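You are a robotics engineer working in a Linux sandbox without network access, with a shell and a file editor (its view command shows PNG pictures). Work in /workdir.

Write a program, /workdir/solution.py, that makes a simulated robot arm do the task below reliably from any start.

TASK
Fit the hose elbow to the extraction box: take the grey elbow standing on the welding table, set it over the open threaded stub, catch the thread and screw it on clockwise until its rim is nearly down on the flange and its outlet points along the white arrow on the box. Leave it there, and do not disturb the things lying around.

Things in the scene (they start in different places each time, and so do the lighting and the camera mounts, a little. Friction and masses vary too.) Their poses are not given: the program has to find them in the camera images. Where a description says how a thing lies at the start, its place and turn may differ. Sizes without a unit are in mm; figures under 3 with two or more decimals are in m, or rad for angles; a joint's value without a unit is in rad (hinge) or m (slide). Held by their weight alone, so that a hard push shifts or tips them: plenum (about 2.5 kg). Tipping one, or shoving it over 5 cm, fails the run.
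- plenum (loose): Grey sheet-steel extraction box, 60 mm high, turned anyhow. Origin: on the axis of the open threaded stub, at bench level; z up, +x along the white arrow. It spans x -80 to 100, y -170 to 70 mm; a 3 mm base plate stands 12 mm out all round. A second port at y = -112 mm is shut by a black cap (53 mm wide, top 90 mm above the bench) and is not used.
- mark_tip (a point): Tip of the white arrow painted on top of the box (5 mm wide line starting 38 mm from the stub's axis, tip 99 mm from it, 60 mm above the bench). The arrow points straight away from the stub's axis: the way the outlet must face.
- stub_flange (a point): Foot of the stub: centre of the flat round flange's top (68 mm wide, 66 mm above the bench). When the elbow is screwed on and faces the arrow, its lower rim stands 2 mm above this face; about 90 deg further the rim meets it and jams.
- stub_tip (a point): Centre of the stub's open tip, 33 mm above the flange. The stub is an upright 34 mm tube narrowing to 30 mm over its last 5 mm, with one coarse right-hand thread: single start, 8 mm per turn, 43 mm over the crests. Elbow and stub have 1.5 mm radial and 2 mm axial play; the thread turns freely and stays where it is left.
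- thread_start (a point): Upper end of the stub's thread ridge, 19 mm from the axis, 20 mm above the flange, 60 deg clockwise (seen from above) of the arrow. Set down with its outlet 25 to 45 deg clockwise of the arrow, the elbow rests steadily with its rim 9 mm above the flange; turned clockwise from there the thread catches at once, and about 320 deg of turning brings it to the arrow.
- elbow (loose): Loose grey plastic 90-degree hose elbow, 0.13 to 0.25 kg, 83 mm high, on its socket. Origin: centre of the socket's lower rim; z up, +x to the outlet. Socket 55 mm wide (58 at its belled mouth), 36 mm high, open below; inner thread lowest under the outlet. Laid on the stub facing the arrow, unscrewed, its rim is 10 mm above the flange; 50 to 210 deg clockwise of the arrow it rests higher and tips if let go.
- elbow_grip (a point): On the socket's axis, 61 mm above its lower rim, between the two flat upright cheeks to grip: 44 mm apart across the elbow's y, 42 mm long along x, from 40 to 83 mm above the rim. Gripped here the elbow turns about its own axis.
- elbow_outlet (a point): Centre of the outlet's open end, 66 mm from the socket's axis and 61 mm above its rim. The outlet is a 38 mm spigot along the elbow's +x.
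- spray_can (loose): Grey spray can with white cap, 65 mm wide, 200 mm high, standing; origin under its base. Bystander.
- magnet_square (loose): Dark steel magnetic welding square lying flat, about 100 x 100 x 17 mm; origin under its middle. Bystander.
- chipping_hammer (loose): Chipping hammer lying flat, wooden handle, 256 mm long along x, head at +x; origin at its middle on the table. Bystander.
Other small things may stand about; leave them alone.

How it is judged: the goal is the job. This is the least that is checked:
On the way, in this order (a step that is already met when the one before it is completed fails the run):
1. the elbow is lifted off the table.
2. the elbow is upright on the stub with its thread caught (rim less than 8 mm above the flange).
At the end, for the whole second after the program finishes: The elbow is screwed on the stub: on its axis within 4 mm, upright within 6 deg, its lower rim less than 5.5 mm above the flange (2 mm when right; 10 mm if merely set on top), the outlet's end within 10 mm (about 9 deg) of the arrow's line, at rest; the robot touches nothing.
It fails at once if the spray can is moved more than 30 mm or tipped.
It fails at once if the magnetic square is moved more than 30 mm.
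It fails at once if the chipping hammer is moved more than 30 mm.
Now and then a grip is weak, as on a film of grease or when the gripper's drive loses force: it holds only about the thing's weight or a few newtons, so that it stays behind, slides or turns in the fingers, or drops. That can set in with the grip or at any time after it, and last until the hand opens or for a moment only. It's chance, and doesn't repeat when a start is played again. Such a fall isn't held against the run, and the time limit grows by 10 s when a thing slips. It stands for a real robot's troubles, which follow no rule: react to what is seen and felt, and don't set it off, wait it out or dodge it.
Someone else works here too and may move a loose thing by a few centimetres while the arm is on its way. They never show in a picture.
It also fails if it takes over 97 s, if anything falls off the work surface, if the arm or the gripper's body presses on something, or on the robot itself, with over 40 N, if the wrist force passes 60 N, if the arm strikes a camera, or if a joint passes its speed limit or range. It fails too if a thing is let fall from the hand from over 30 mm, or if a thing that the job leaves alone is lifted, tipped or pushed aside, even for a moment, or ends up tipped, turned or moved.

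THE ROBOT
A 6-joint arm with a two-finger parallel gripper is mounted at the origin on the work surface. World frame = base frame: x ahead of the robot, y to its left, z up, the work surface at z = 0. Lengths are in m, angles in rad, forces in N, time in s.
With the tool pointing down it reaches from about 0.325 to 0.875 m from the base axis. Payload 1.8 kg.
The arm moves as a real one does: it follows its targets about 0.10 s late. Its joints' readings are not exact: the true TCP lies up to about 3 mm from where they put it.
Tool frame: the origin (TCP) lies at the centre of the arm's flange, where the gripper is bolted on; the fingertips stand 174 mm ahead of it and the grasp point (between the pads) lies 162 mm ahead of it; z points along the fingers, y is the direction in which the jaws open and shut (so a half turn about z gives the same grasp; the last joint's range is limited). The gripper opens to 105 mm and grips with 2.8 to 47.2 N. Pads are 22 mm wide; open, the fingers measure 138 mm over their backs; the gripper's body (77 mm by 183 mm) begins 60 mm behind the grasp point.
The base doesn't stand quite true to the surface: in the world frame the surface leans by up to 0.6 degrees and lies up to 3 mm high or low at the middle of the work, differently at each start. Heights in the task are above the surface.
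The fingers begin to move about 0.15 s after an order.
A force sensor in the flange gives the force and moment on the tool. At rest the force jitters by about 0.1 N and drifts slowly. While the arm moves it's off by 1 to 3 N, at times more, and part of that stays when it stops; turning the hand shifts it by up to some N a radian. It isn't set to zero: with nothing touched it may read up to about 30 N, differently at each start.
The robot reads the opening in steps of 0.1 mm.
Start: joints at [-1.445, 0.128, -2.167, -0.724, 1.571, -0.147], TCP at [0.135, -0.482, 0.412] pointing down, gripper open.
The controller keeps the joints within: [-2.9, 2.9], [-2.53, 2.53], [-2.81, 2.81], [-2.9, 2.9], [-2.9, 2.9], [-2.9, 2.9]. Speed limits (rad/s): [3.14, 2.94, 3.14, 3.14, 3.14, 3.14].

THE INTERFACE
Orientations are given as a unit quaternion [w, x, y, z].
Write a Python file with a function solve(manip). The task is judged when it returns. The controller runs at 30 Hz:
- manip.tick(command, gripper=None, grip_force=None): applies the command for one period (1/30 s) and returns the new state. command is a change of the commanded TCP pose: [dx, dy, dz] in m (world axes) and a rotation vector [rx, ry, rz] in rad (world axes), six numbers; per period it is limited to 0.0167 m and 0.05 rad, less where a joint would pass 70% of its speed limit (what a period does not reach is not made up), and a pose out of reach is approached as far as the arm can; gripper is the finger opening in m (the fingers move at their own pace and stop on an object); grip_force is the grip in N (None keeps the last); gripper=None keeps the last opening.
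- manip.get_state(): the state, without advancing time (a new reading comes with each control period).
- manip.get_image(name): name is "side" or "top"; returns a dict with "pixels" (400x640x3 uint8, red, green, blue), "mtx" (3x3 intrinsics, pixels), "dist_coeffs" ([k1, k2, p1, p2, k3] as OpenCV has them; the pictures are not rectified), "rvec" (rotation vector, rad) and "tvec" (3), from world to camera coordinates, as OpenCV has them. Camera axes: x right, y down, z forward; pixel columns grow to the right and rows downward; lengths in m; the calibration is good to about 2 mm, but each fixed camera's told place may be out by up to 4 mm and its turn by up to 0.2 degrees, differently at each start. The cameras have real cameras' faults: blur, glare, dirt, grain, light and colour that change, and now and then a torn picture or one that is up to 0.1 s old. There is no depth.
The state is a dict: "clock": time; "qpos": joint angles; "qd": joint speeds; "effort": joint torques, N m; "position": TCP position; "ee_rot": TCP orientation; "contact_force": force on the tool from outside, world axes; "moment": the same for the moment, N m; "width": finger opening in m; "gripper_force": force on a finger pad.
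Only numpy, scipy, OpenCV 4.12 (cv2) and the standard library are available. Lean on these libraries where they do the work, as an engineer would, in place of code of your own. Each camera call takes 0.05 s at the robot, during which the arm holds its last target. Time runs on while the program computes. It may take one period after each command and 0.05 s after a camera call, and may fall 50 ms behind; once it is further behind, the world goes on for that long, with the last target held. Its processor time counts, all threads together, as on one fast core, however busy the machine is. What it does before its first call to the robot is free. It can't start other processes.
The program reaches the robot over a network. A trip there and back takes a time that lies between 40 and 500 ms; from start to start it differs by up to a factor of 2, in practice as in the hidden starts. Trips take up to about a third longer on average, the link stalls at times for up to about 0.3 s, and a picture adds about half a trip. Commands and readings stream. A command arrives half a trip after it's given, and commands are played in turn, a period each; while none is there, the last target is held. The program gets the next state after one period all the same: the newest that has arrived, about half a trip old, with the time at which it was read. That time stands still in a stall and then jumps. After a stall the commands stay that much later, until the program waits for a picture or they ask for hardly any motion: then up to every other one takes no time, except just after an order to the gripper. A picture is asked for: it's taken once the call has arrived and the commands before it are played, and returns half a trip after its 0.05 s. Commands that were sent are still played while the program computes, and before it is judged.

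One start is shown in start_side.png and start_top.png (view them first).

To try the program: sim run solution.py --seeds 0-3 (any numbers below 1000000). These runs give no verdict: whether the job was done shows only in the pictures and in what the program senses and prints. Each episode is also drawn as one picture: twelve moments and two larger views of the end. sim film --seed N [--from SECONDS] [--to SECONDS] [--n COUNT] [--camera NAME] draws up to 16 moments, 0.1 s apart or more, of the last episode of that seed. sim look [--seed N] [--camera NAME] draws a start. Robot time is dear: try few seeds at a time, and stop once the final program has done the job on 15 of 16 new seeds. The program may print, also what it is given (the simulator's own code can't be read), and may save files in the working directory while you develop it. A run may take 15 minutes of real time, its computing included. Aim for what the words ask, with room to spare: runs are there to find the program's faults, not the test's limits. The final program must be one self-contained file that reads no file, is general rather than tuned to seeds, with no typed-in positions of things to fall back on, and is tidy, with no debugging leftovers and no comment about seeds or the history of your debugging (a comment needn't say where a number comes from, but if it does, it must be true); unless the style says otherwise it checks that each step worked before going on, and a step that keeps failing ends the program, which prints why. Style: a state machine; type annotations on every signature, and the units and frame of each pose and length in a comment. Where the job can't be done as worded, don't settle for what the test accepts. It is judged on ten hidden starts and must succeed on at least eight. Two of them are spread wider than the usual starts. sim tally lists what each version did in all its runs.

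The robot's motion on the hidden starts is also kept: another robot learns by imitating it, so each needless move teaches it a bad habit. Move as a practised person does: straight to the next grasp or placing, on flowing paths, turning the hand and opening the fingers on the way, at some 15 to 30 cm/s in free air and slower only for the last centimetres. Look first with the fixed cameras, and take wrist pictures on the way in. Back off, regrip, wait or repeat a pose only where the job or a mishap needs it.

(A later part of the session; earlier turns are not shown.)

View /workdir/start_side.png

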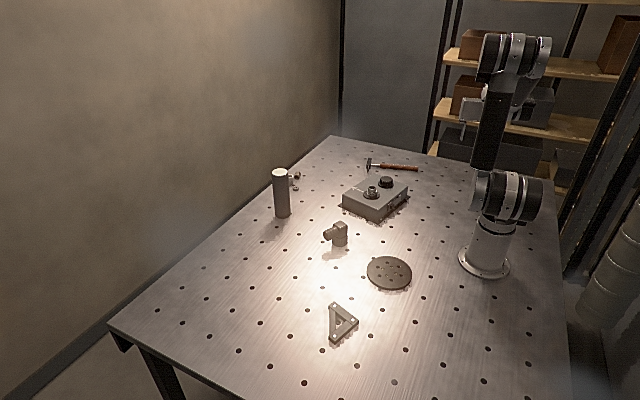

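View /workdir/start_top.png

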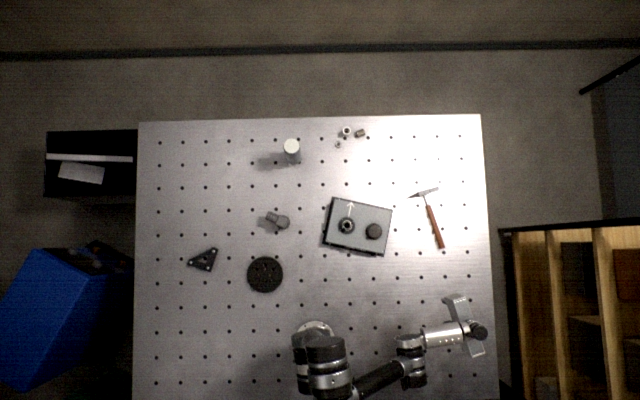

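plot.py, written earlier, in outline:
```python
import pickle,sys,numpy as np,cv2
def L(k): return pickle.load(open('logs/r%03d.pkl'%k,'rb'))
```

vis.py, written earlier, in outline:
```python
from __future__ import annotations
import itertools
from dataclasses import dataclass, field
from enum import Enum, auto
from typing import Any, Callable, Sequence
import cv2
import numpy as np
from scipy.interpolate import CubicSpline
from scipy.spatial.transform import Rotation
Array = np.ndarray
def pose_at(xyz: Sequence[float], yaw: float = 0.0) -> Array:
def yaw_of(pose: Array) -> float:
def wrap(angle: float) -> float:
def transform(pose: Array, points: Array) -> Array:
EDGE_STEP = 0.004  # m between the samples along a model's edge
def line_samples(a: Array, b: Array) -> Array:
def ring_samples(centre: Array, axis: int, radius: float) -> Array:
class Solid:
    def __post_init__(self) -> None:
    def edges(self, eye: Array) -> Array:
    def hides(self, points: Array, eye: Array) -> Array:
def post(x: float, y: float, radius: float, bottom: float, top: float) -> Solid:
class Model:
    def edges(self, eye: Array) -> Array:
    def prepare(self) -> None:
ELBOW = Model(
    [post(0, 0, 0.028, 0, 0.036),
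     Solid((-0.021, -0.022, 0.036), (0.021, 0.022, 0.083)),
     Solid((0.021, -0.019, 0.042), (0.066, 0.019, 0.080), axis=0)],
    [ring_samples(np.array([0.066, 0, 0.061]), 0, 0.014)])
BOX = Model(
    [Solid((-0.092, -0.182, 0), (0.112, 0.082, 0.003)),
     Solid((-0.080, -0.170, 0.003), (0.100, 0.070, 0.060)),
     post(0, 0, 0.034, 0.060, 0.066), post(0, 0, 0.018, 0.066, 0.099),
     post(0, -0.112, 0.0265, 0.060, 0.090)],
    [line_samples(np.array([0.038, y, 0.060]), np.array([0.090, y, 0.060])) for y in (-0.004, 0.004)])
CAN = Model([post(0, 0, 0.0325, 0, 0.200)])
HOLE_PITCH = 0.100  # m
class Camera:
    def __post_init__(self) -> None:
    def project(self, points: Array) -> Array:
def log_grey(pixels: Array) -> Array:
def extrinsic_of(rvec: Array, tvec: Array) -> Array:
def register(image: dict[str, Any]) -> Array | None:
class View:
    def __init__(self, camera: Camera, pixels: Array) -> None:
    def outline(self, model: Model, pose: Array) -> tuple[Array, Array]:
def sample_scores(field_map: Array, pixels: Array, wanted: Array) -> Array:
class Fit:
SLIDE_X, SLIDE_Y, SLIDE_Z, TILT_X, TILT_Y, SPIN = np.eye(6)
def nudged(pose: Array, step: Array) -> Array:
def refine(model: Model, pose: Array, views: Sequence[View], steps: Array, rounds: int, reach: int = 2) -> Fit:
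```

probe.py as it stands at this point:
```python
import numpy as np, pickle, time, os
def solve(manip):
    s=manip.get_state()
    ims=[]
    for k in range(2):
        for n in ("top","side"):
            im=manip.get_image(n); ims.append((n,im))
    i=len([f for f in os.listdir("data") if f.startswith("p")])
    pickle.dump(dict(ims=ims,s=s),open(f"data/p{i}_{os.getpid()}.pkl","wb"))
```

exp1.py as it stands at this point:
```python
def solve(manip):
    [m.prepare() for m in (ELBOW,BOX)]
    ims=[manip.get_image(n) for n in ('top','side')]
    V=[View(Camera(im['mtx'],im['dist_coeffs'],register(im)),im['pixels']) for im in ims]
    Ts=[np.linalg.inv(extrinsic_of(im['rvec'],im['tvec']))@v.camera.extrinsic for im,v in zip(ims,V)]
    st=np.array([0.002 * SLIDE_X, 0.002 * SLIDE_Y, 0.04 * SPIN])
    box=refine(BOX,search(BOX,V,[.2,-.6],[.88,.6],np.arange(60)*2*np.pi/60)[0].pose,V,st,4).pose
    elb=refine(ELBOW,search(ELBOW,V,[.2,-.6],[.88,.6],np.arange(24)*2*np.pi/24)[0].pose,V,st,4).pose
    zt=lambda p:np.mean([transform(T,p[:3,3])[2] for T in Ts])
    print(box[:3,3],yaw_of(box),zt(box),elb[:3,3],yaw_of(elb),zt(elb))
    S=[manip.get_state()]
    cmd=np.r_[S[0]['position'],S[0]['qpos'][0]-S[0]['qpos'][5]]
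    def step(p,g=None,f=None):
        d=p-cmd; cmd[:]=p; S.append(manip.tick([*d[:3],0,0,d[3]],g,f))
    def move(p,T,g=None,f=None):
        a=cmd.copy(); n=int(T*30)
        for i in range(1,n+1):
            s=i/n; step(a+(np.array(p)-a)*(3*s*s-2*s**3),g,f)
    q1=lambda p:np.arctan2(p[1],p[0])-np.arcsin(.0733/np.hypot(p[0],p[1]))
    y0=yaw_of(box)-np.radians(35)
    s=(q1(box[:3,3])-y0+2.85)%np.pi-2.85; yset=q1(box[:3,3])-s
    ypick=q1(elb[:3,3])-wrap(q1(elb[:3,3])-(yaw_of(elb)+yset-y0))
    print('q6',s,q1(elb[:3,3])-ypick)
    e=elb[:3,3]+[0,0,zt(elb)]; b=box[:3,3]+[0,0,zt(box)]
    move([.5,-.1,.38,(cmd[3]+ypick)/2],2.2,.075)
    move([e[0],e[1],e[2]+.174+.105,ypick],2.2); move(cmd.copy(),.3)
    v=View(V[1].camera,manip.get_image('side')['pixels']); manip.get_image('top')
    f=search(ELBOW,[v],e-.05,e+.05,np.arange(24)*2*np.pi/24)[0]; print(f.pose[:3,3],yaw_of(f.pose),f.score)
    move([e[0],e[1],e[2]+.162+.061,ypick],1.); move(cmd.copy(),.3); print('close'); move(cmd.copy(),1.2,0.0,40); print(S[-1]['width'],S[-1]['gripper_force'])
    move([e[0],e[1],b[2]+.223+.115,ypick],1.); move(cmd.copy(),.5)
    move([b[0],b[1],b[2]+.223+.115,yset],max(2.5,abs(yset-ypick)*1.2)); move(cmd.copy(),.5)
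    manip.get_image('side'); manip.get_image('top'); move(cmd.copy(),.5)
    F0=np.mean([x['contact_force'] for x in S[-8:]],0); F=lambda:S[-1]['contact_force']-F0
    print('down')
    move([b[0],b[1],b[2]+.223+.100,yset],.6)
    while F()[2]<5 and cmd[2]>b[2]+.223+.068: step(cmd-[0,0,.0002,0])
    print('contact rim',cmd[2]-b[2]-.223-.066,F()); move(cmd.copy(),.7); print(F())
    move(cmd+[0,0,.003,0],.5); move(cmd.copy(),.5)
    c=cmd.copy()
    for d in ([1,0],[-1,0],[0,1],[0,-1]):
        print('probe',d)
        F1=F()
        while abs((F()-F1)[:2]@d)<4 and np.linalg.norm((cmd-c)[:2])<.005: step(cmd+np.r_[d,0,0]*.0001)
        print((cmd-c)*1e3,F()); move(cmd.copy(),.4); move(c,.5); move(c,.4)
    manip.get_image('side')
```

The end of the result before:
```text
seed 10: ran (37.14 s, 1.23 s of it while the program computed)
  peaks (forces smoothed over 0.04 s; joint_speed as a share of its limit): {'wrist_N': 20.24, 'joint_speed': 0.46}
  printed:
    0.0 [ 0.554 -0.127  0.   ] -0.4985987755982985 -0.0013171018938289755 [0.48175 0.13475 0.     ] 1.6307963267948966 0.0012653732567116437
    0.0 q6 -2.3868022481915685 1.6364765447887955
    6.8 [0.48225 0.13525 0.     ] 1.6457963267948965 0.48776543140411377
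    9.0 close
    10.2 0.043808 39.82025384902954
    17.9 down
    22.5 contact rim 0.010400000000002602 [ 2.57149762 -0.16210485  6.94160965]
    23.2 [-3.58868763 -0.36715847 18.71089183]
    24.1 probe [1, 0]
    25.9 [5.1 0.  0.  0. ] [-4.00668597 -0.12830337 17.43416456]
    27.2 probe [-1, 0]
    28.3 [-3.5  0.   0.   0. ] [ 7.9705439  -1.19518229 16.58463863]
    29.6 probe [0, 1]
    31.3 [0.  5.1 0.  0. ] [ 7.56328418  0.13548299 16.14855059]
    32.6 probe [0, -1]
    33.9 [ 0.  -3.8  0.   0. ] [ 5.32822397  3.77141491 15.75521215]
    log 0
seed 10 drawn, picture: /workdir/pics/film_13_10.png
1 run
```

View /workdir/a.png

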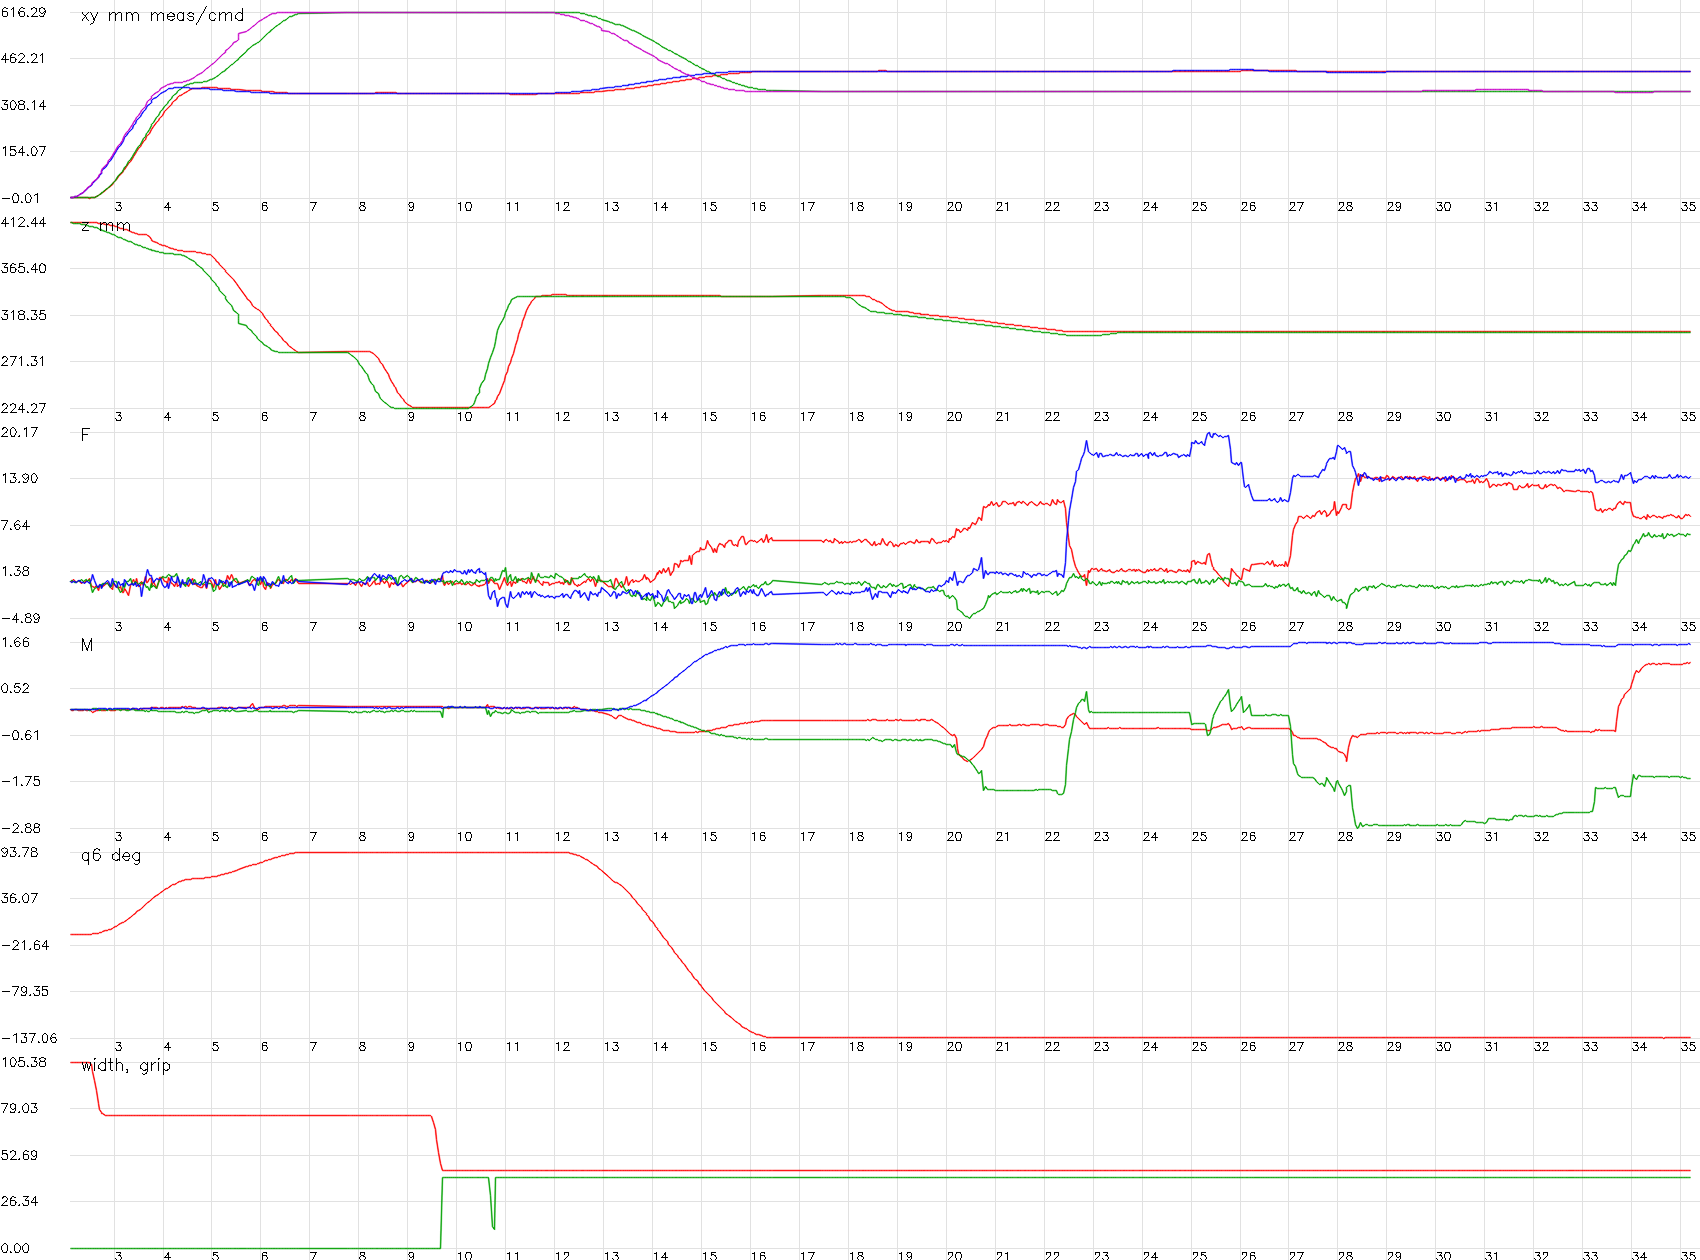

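```bash
cd /workdir; python3 plot.py 0 18.9 36; python3 - <<'E'
from plot import *
d=L(0)
T=[]
for n,im,k,s in d['ims'][2:]:
    p=im['pixels'][:,:,::-1]; c=cv2.projectPoints(s['position']-[0,0,.17],im['rvec'],im['tvec'],im['mtx'],im['dist_coeffs'])[0].ravel().astype(int)
    T.append(cv2.resize(p[c[1]-55:c[1]+55,c[0]-55:c[0]+55],(600,600),interpolation=cv2.INTER_CUBIC))
T.append(T[0]*0)
cv2.imwrite('b.png',np.vstack([np.hstack(T[:3]),np.hstack(T[3:6])]))
np.set_printoptions(precision=4,suppress=True,linewidth=200)
from scipy.spatial.transform import Rotation as R
for i in range(0,len(d['ticks']),20):
    s=d['ticks'][i][2]; r=R.from_quat(s['ee_rot'],scalar_first=True).as_matrix()
    print('%.2f'%s['clock'],s['qpos'],r[:2,2]*1e3,s['effort'].round(1))
E
```

View /workdir/a.png

View /workdir/b.png

```text
2.10 [-1.4447  0.1288 -2.1679 -0.7237  1.5708 -0.1467] [-0.2678  2.1428] [  0.1 -29.9  12.7  -3.3   0.    0. ]
2.75 [-1.4075  0.1033 -2.2018 -0.7325  1.5708 -0.1005] [-0.3234  1.8391] [ 18.  -37.3   2.3  -6.2   0.    0.8]
3.43 [-1.0332 -0.0103 -2.3695 -0.7903  1.5708  0.3115] [ 0.941  -1.5844] [ 21.8 -19.5   4.1  -6.2   0.    0.9]
4.08 [-0.5297  0.0957 -2.3154 -0.8394  1.5708  0.8563] [-0.7956  0.4798] [14.6  5.  22.1 -6.1  0.   0.8]
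4.76 [-0.3396  0.2167 -2.1917 -0.8404  1.5708  1.0658] [ 2.7065 -0.9688] [13.4 -3.6 17.9 -2.1  0.   0.7]
5.42 [-0.2242  0.2575 -2.2606 -0.9478  1.5708  1.2087] [ 0.4689 -0.1133] [15.3  1.4  1.7 -6.4  0.   0.8]
6.10 [-0.0327  0.3642 -2.3201 -1.1158  1.5708  1.4446] [ 2.2846 -0.0744] [14.4  0.8  0.9 -6.3  0.   0.8]
6.76 [ 0.1163  0.4754 -2.3234 -1.2204  1.5708  1.6242] [-7.6103 -0.8769] [10.1 -8.8 17.6 -6.3  0.   0.7]
8.40 [ 0.1259  0.5114 -2.3147 -1.2623  1.5708  1.6366] [7.0116 0.8881] [ 7.4  5.   4.8 -6.4  0.   0.5]
9.07 [ 0.1259  0.6695 -2.3255 -1.4223  1.5708  1.6366] [-1.8786 -0.2389] [  6.2 -17.6  -2.5  -6.1   0.    0.4]
9.73 [ 0.1259  0.6727 -2.3256 -1.4268  1.5708  1.6364] [-0.6488 -0.0989] [  5.1 -24.7  -3.4  -5.9   0.    0.3]
10.38 [ 0.1259  0.6727 -2.3256 -1.4268  1.5708  1.6364] [-0.6422 -0.0939] [  3.9 -34.4  -4.3  -5.5   0.    0.3]
11.07 [ 0.1259  0.5256 -2.3277 -1.2774  1.5708  1.6368] [-5.0085 -0.6476] [  3.2 -52.1  14.5  -0.2   0.    0.2]
11.72 [ 0.1259  0.3076 -2.2762 -1.0131  1.5708  1.6368] [ 0.0937 -0.0038] [  2.8 -19.1  19.   -1.    0.    0.1]
12.40 [ 0.1248  0.3103 -2.2706 -1.0106  1.5708  1.5909] [0.3922 0.0577] [-13.9  -5.2  19.3  -0.9   0.1  -0.8]
12.96 [ 0.0786  0.3107 -2.2687 -1.0106  1.5708  1.2391] [2.0204 0.1524] [-13.3  -0.8  19.3  -0.4   0.1  -0.9]
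13.72 [-0.019   0.3204 -2.2535 -1.0033  1.5708  0.487 ] [ 0.1657 -0.0009] [-13.5  -3.8  19.5  -0.9   0.   -1. ]
14.39 [-0.1344  0.3432 -2.214  -0.9865  1.5708 -0.4406] [ 0.1299 -0.0027] [-13.3  -4.3  19.9  -0.9   0.   -1.1]
15.07 [-0.2413  0.3783 -2.1521 -0.9595  1.5708 -1.3608] [-0.0314  0.0285] [-12.7  -5.6  20.3  -0.9   0.   -1. ]
15.73 [-0.3169  0.413  -2.0897 -0.9316  1.5708 -2.0631] [-0.2143  0.0887] [-11.9  -7.5  20.4  -0.9   0.   -0.9]
16.38 [-0.3502  0.4307 -2.0573 -0.917   1.5708 -2.3776] [-0.2273  0.0969] [-11.3  -9.   20.2  -1.    0.   -0.7]
18.03 [-0.3546  0.4312 -2.0562 -0.9166  1.5708 -2.3868] [0.0146 0.0145] [-11.4  -8.5  20.3  -1.   -0.   -0.6]
18.70 [-0.3546  0.4547 -2.0572 -0.9448  1.5708 -2.3868] [ 3.4608 -1.2579] [-11.4  -8.7   1.6  -6.3  -0.1  -0.6]
19.35 [-0.3546  0.4719 -2.0707 -0.9721  1.5708 -2.3868] [ 0.2344 -0.0658] [-11.4  -8.8   2.8  -6.5  -0.1  -0.5]
20.04 [-0.3547  0.4817 -2.0737 -0.9859  1.5707 -2.3868] [ 1.1623 -0.5683] [-11.4  -7.9   1.8  -5.9  -0.1  -0.5]
20.70 [-0.3547  0.4912 -2.0762 -0.9989  1.5706 -2.3868] [ 2.0532 -1.0154] [-11.1  -6.4  -0.7  -4.5   0.3  -0.5]
21.37 [-0.3546  0.5013 -2.0792 -1.0108  1.571  -2.3868] [ 1.0468 -0.1686] [-11.1  -7.   -0.8  -4.6   0.3  -0.5]
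22.03 [-0.3546  0.5112 -2.0818 -1.0232  1.571  -2.3868] [ 0.9746 -0.1399] [-11.1  -7.1  -0.9  -4.6   0.3  -0.5]
22.70 [-0.3546  0.5193 -2.0841 -1.0369  1.5707 -2.3864] [ 3.8516 -1.5791] [-11.1  -1.1  -1.5  -3.8   0.3  -0.5]
23.36 [-0.3546  0.5215 -2.0841 -1.0417  1.5706 -2.3864] [ 6.4601 -2.6294] [-11.1  -0.6  -2.2  -3.2   0.3  -0.5]
24.02 [-0.3546  0.5214 -2.0841 -1.0417  1.5706 -2.3864] [ 6.4666 -2.6315] [-11.1 -24.5   0.5   1.3   0.3  -0.5]
24.70 [-0.3546  0.5215 -2.0841 -1.0417  1.5706 -2.3864] [ 6.4623 -2.6288] [-10.2 -21.2   3.3   1.9   0.2  -0.4]
25.37 [-0.3546  0.5214 -2.0839 -1.0407  1.5707 -2.3864] [ 5.8031 -2.2992] [ -7.8 -12.   12.9   3.    0.2   0. ]
26.02 [-0.3546  0.5215 -2.0795 -1.0339  1.5705 -2.3864] [ 3.3228 -1.5325] [-5.4 -3.1 14.7  1.3  0.3  0.4]
26.70 [-0.3546  0.5216 -2.0778 -1.0315  1.5706 -2.3864] [ 2.6928 -1.225 ] [-4.9 -1.1 15.   0.8  0.3  0.6]
27.36 [-0.3546  0.5215 -2.0803 -1.0349  1.5708 -2.3868] [ 3.7322 -1.4125] [-11.1 -24.3  -4.8  -2.    0.3  -0.5]
28.02 [-0.3547  0.5214 -2.0833 -1.0393  1.5706 -2.3868] [ 5.067  -2.0621] [-13.  -31.3  -6.7  -1.    0.3  -0.7]
28.70 [-0.356   0.5186 -2.0894 -1.0431  1.5711 -2.3883] [ 5.6642 -1.7876] [-12.5 -30.5  -7.   -0.9   0.3  -0.7]
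29.37 [-0.356   0.5183 -2.0899 -1.0433  1.5711 -2.3884] [ 5.635  -1.7797] [ -9.3 -19.2   3.7   0.8   0.3  -0.3]
30.03 [-0.356   0.5183 -2.0899 -1.0433  1.5711 -2.3884] [ 5.6338 -1.7766] [ -7.4 -14.5   9.6   2.    0.3   0.1]
30.70 [-0.356   0.5183 -2.0899 -1.0433  1.5711 -2.3871] [ 5.6212 -1.7756] [ -0.6 -16.7   7.5   1.7   0.3   0.7]
31.36 [-0.356   0.5183 -2.0899 -1.0433  1.5711 -2.3839] [ 5.6193 -1.7408] [  6.1 -18.7   5.3   1.3   0.3   0.7]
32.03 [-0.356   0.5183 -2.0899 -1.0433  1.5711 -2.382 ] [ 5.6144 -1.7308] [  9.1 -19.7   4.3   1.1   0.3   0.7]
32.68 [-0.356   0.5183 -2.0899 -1.0433  1.5711 -2.386 ] [ 5.5706 -1.7975] [ -8.3 -14.3   9.8   2.1   0.2  -0.7]
33.37 [-0.3561  0.5184 -2.0896 -1.0431  1.5709 -2.3877] [ 5.6143 -1.9329] [-12.4 -13.   10.4   2.3   0.3  -0.7]
34.03 [-0.3577  0.5184 -2.0893 -1.043   1.5733 -2.3908] [6.5782 0.2301] [-15.1 -10.8  11.8   2.7  -0.4  -0.7]
34.68 [-0.3584  0.5184 -2.0893 -1.043   1.5744 -2.3921] [7.007  1.2688] [-15.5 -10.4  12.6   2.8  -0.8  -0.7]
```

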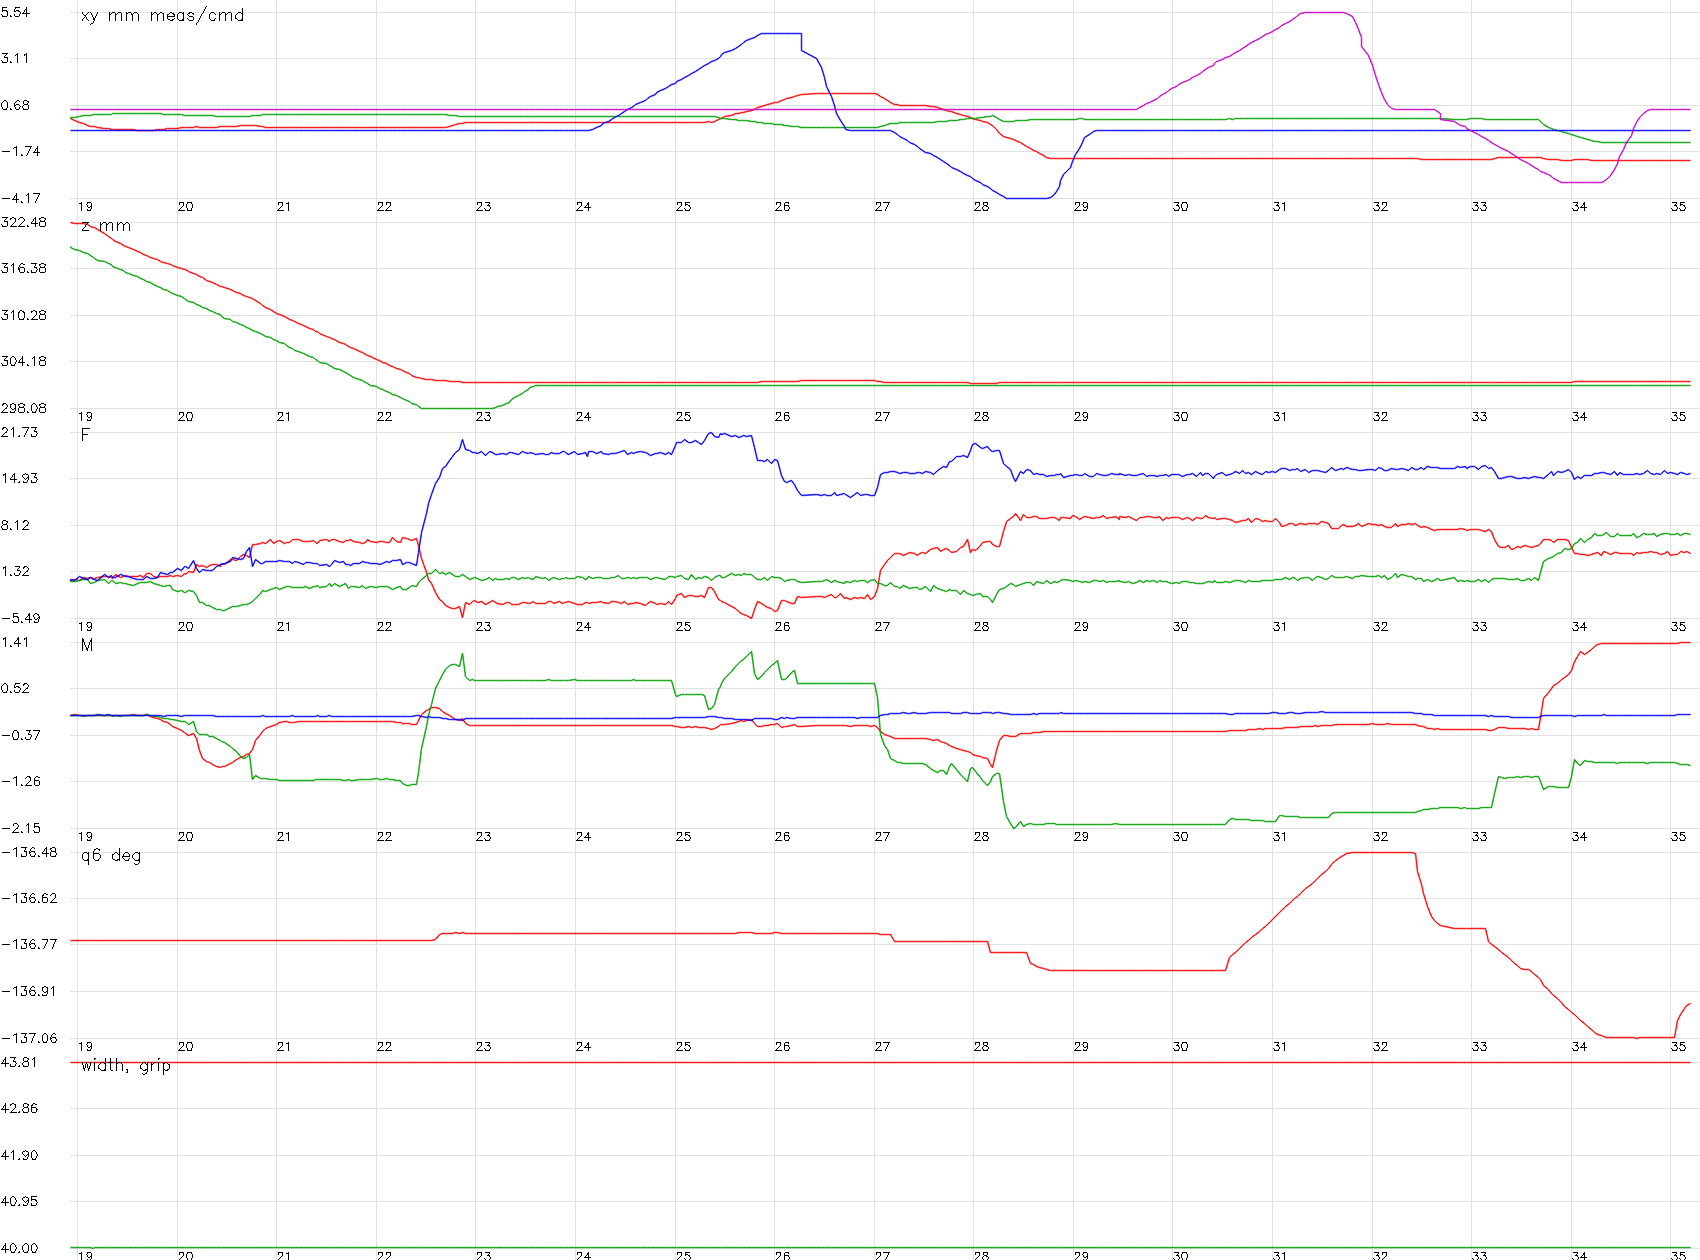

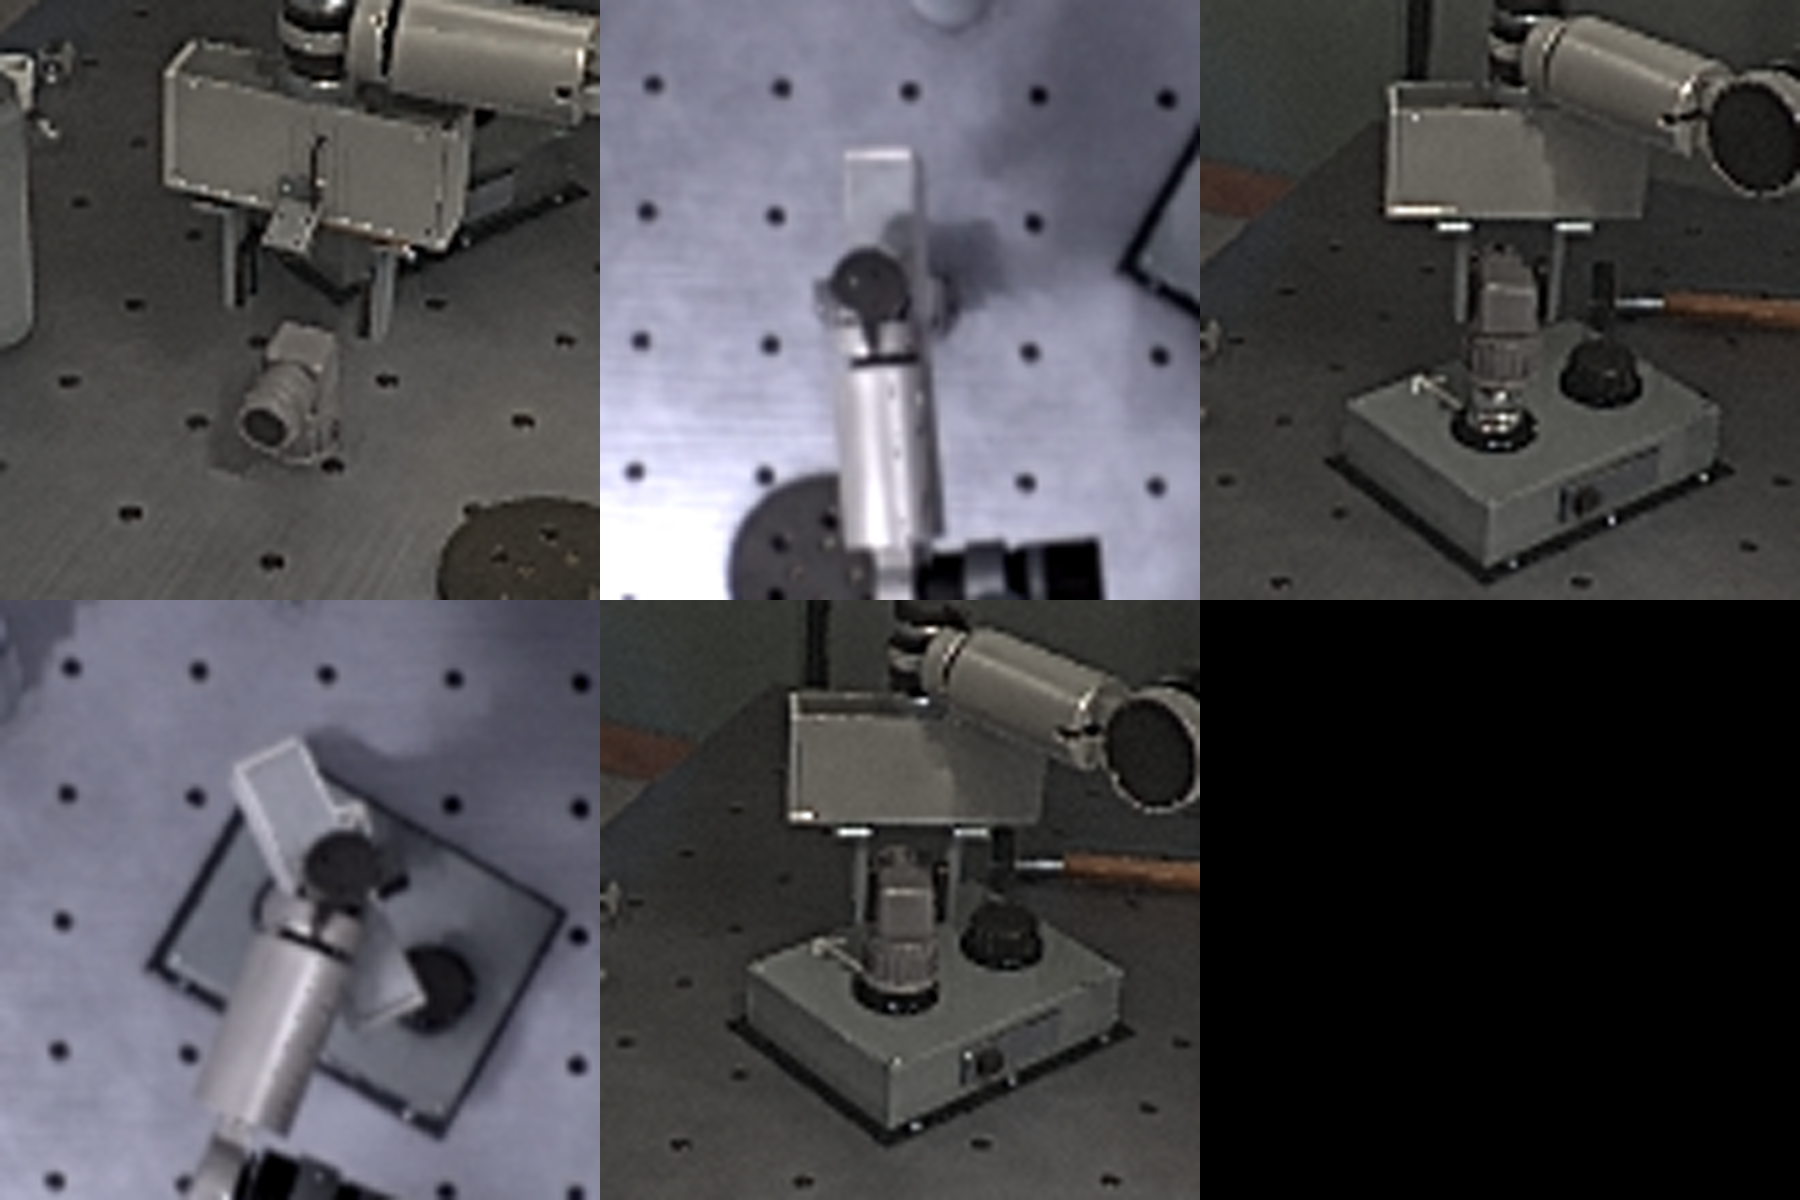

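```bash
cd /workdir; cat > t2.py <<'E'
from plot import *
from vis import *
np.set_printoptions(precision=1,suppress=True,linewidth=200)
d=L(0); ims=[x[1] for x in d['ims']]
cam=Camera(ims[1]['mtx'],ims[1]['dist_coeffs'],register(ims[1]))
for k in (4,6):
    v=View(cam,ims[k]['pixels'])
    b=refine(BOX,pose_at((.554,-.127,0),-.4986),[v],np.array([.002*SLIDE_X,.002*SLIDE_Y,.04*SPIN]),4); print(b.pose[:3,3]*1e3,b.score)
    s=d['ims'][k][3]; print(s['position']*1e3)
    for dz in (-.006,-.003,0,.003):
        f=refine(ELBOW,pose_at((.554,-.127,s['position'][2]-.223+dz),-.4986-.61),[v],np.array([.002*SLIDE_X,.002*SLIDE_Z,.04*SPIN]),4); print(f.pose[:3,3]*1e3,np.degrees(yaw_of(f.pose)),f.score)
for i in range(255,275): s=d['ticks'][i][2]; print(s['clock'],s['position']*1e3,s['gripper_force'],s['width'],s['contact_force'],s['moment']*100)
E
python3 t2.py
cat > probe.py <<'E'
import numpy as np, pickle, time, os
def solve(manip):
    ims=[(n,manip.get_image(n)) for n in ("top","side")]
    i=len([f for f in os.listdir("data") if f.startswith("p")])
    pickle.dump(dict(ims=ims),open(f"data/p{i}_{os.getpid()}.pkl","wb"))
E
for s in $(seq 12 47); do sim run probe.py --seeds $s | head -1; done | tail -3
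```

```text
[ 554.8 -127.     0. ] 0.8206382989883423
[ 554.  -127.2  337.6]
[ 546.5 -127.   101.1] -64.37753786089931 0.35523220896720886
[ 554.5 -127.   119.1] -59.5073966022873 0.3965243101119995
[ 555.  -127.   118.8] -60.08035439741812 0.3956366181373596
[ 555.  -127.   118.8] -60.08035439741812 0.3956366181373596
[ 552.5 -126.5    0. ] 0.8023301362991333
[ 552.5 -128.7  301.5]
[ 553.8 -127.    78.5] -59.22091770472189 0.46563297510147095
[ 553.8 -127.    78.5] -59.22091770472189 0.46563297510147095
[ 553.8 -127.    78.5] -59.22091770472189 0.46563297510147095
[ 553.8 -127.    78.5] -59.22091770472189 0.46563297510147095
11.5667 [478.2 134.2 334.4] 40.00014066696167 0.043808 [ 4.9 22.  11.2] [-19.7  46.4 -73.6]
11.5833 [478.4 134.2 335.3] 40.00022113323212 0.043808 [ 4.4 21.9 11.3] [-19.5  44.8 -72.6]
11.6167 [478.8 134.3 336.6] 39.999874234199524 0.043808 [ 4.3 21.5 11.3] [-18.6  44.4 -72.2]
11.6667 [479.4 134.4 337.3] 39.999831318855286 0.043808 [ 4.3 22.8 10.9] [-18.6  40.7 -72.7]
11.7 [479.7 134.4 337.5] 39.99999940395355 0.043808 [ 4.2 22.3 10.9] [-19.   43.  -72.2]
11.7167 [479.9 134.4 337.5] 39.99990463256836 0.043808 [ 4.  22.2 10.7] [-20.3  42.6 -72.2]
11.75 [480.1 134.4 337.7] 40.00006556510925 0.043808 [ 3.7 22.2 10.9] [-19.7  44.1 -71.7]
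11.7667 [480.2 134.5 337.8] 40.000078082084656 0.043808 [ 4.2 22.2 10.7] [-19.7  43.1 -72.5]
11.8 [480.4 134.5 338. ] 40.00007450580597 0.043808 [ 4.1 22.3 10.6] [-20.1  42.5 -72.2]
11.8667 [480.7 134.5 338.3] 39.99993145465851 0.043808 [ 4.1 22.2 10.8] [-18.7  43.2 -71.8]
11.9 [480.9 134.5 338.4] 40.00009596347809 0.043808 [ 3.7 22.2 10.6] [-19.4  42.1 -71.5]
11.925 [481.  134.6 338.5] 39.99995827674866 0.043808 [ 3.8 22.4 10.7] [-19.7  42.8 -71.5]
11.9583 [481.1 134.6 338.6] 39.99997437000275 0.043808 [ 3.9 22.3 10.7] [-19.1  42.9 -71.8]
11.9917 [481.1 134.6 338.7] 39.99999761581421 0.043808 [ 3.9 22.  10.5] [-19.6  42.8 -72.8]
12.0167 [481.2 134.6 338.8] 40.00000476837158 0.043808 [ 4.1 22.7 10.7] [-20.   43.5 -72.1]
12.0667 [481.3 134.6 338.8] 40.000022649765015 0.043808 [ 4.1 22.6 10.7] [-19.4  44.  -72.8]
12.0917 [481.3 134.6 338.9] 39.999979734420776 0.043808 [ 4.2 22.2 10.7] [-19.5  43.4 -72.5]
12.125 [481.3 134.6 338.9] 39.999831318855286 0.043808 [ 4.  22.3 10.9] [-19.2  43.9 -72. ]
12.1667 [481.4 134.6 339. ] 40.00068783760071 0.043808 [ 4.1 22.1 11.1] [-19.5  43.3 -72.9]
12.1833 [481.4 134.6 339. ] 39.999661445617676 0.043808 [ 3.8 22.  10.6] [-19.7  43.6 -72.2]
seed 45: ran (2.23 s)
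seed 46: ran (2.12 s)
seed 47: ran (2.03 s)
```

```bash
cd /workdir; python3 - <<'E'
from plot import *
np.set_printoptions(precision=1,suppress=True,linewidth=200)
d=L(0)
for i in list(range(194,204))+list(range(222,240)): s=d['ticks'][i][2]; print('%.2f'%s['clock'],s['position']*1e3,'%.1f'%s['gripper_force'],s['width'],s['contact_force'],s['moment']*100)
E
python3 - <<'E'
import re
s=open('exp1.py').read()
s=s[:s.index("    move(cmd+[0,0,.003,0],.5)")]
s+='''    zr=lambda:(S[-1]['position'][2]-zp-b[2]+e[2]-.066)*1e3
    print('rim',zr(),F()); manip.get_image('side')
    move(cmd+[0,0,0,.5],1.0); move(cmd.copy(),.6); print('ccw rim',zr(),F())
    move(cmd+[0,0,0,-.5],1.0); move(cmd.copy(),.6); print('cw rim',zr(),F())
    manip.get_image('side')
    move(cmd.copy(),1.,.075); print(F()); manip.get_image('side')
'''
s=s.replace("print(S[-1]['width'],S[-1]['gripper_force'])","print(S[-1]['width'],S[-1]['gripper_force']); zp=S[-1]['position'][2]; manip.get_image('side')").replace("cmd[2]>b[2]+.223+.068","cmd[2]>b[2]+.223+.066")
s=s.replace("(q1(box[:3,3])-y0+2.85)%np.pi-2.85","(q1(box[:3,3])-y0+2.3)%np.pi-2.3")
open('exp1.py','w').write(s)
E
cat vis.py exp1.py logwrap.py > dev.py; sim run dev.py --seeds 10; sim run dev.py --seeds 2-3
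```

```text
9.53 [481.8 134.7 224.7] 0.0 0.070892 [ 4.2 21.8 12.9] [-15.5  44.4 -71.5]
9.56 [481.8 134.7 224.7] 0.0 0.06734 [ 4.4 21.9 12.4] [-15.2  45.  -71.1]
9.59 [481.8 134.7 224.7] 0.0 0.061716 [ 4.3 21.7 12.9] [-15.6  45.2 -71.4]
9.63 [481.8 134.7 224.7] 0.0 0.054315999999999996 [ 4.7 22.  12.7] [-16.3  44.5 -70.5]
9.67 [481.8 134.7 224.7] 0.0 0.0481 [ 4.5 21.8 12.8] [-15.5  44.9 -71.1]
9.70 [481.8 134.7 224.7] 39.8 0.043808 [ 5.1 21.6 13.7] [-16.   31.4 -73.4]
9.73 [481.8 134.7 224.7] 39.8 0.043808 [ 4.  21.7 14. ] [-18.9  52.8 -70.7]
9.76 [481.8 134.7 224.7] 39.8 0.043808 [ 3.7 21.4 13.9] [-18.4  54.7 -70.4]
9.79 [481.8 134.7 224.7] 39.8 0.043808 [ 4.2 21.6 14. ] [-18.6  54.6 -70.7]
9.82 [481.8 134.7 224.7] 39.8 0.043808 [ 3.9 21.7 13.9] [-19.5  55.1 -70. ]
10.47 [481.8 134.7 224.7] 39.8 0.043808 [ 3.6 21.5 14.4] [-19.   54.8 -70.5]
10.47 [481.8 134.7 224.7] 39.8 0.043808 [ 3.6 21.6 14. ] [-19.1  54.5 -69.7]
10.51 [481.8 134.7 224.7] 39.8 0.043808 [ 3.7 21.7 14.1] [-18.3  54.8 -70.3]
10.57 [481.8 134.7 224.7] 39.8 0.043808 [ 3.9 21.7 13.7] [-18.8  54.3 -71.2]
10.59 [481.8 134.7 224.7] 39.8 0.043808 [ 4.  21.8 13.9] [-19.   55.6 -71. ]
10.63 [481.8 134.7 224.8] 39.8 0.043808 [ 4.7 21.8 12. ] [-11.4  38.2 -71.6]
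10.66 [481.6 134.6 224.9] 39.8 0.043808 [ 4.  21.6 10.8] [-18.9  48.  -71.2]
10.69 [481.4 134.6 225.8] 30.0 0.043808 [ 4.5 22.1 10.3] [-15.5  34.3 -73. ]
10.73 [481.3 134.6 227.4] 12.0 0.043955999999999995 [ 4.3 22.2 11.2] [-15.7  42.6 -73.7]
10.77 [481.3 134.6 229.2] 10.3 0.043955999999999995 [ 4.  21.7 11.5] [-14.7  44.1 -72.2]
10.80 [481.2 134.6 231.7] 40.0 0.043808 [ 4.  22.  10.5] [-18.1  46.7 -72.2]
10.82 [481.2 134.6 233.2] 40.0 0.043808 [ 4.  21.7 10.4] [-19.7  44.6 -72.4]
10.84 [481.2 134.6 236. ] 40.0 0.043808 [ 3.9 21.8  9.3] [-19.3  43.5 -71.5]
10.87 [481.2 134.6 239. ] 40.0 0.043808 [ 3.1 21.9 10.3] [-19.6  43.  -71. ]
10.93 [481.1 134.6 246.8] 40.0 0.043808 [ 4.1 23.1 10.5] [-19.7  41.  -72.8]
10.97 [480.8 134.5 252.3] 40.0 0.043808 [ 4.8 23.  10.5] [-18.4  42.6 -71.7]
11.00 [480.4 134.5 256.9] 40.0 0.043808 [ 4.2 23.5  9.7] [-20.3  42.6 -73.1]
11.03 [479.9 134.4 261.6] 40.0 0.043808 [ 3.7 21.5  9.2] [-19.6  39.3 -70.5]
seed 10: ran (30.43 s, 1.23 s of it while the program computed)
  peaks (forces smoothed over 0.04 s; joint_speed as a share of its limit): {'wrist_N': 25.08, 'joint_speed': 0.33}
  printed:
    0.0 [ 0.554 -0.127  0.   ] -0.4985987755982985 -0.0013171018938289755 [0.48175 0.13475 0.     ] 1.6307963267948966 0.0012653732567116437
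    0.0 q6 0.7547904053982246 -1.505116108800997
    6.7 [0.48225 0.13675 0.     ] 1.6207963267948966 0.49416887760162354
    9.0 close
    10.2 0.043808 39.82197940349579
    17.5 down
    22.6 contact rim 0.007000000000002976 [1.25384736 2.37346362 6.83742223]
    23.3 [-6.47856171  4.78120838 20.40714095]
    23.3 rim 9.764026418577988 [-6.47856171  4.78120838 20.40714095]
    25.4 ccw rim 10.345208351581036 [-3.3398164   7.3089803  22.95277775]
    27.0 cw rim 9.858952511296481 [-4.34807373  3.9281047  12.94614372]
    28.5 [ 0.31628547 -0.29384121  1.87111497]
    log 1
seed 10 drawn, picture: /workdir/pics/film_50_10.png
1 run
seed 2: ran (25.87 s, 1.22 s of it while the program computed)
  peaks (forces smoothed over 0.04 s; joint_speed as a share of its limit): {'wrist_N': 21.54, 'joint_speed': 0.27}; upsets: ['elbow was moved 19 mm at 6.0 s']
  printed:
    0.0 [ 0.45475 -0.065    0.     ] -0.5735987755982985 -0.0015561258574483612 [0.48425 0.36825 0.     ] -1.3789969389957477 0.0022107612569235127
    0.0 q6 -2.2593533544643654 -1.2332179749094032
    6.7 [0.50025 0.36175 0.     ] -1.3589969389957477 0.5122642517089844
    8.9 close
    10.1 0.045287999999999995 39.01531512849033
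    16.5 down
    18.0 contact rim 0.028800000000000575 [-1.27643072 -0.95589156  5.42894774]
    18.7 [-7.0568676  -1.98464113 21.95105809]
    18.7 rim 32.282879244377604 [-7.0568676  -1.98464113 21.95105809]
    20.9 ccw rim 32.16785399536946 [-0.18658038  0.71970415 11.08225745]
    22.5 cw rim 32.59096728963122 [-2.42279597 -3.39802707 18.48415456]
    24.0 [ 0.65652301 -0.38153455  2.08082179]
    log 2
seed 3: ran (31.3 s, 1.24 s of it while the program computed)
  peaks (forces smoothed over 0.04 s; joint_speed as a share of its limit): {'wrist_N': 1.69, 'joint_speed': 0.28}; upsets: ['elbow was moved 25 mm at 5.4 s']
  printed:
    0.0 [ 0.55875 -0.19625  0.     ] 0.11471975511965976 -0.00038403868535650046 [0.48025 0.265   0.     ] 2.4111944901923446 -0.0009405640510800912
    0.0 q6 0.03428356651189057 -2.041008805590623
    6.7 [0.46825 0.2895  0.     ] 2.431194490192345 0.5721286535263062
    8.8 close
    10.0 0.00074 15.368019808036024
    17.3 down
    23.6 contact rim -0.00019999999999617546 [ 0.25116059 -0.54589152  0.13234958]
    24.3 [ 0.07852937 -0.40623322  0.59826197]
    24.3 rim 0.10721946415537253 [ 0.07852937 -0.40623322  0.59826197]
    26.4 ccw rim 0.10779126966653507 [-0.78586093 -0.42810432  0.35338626]
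    27.9 cw rim 0.10788668266520363 [-0.07615211 -0.66827823  0.10868427]
    29.4 [ 0.09422938 -0.67826683  0.05192964]
    log 3
seed 2 drawn, picture: /workdir/pics/film_52_2.png
seed 3 drawn, picture: /workdir/pics/film_52_3.png
2 run
```

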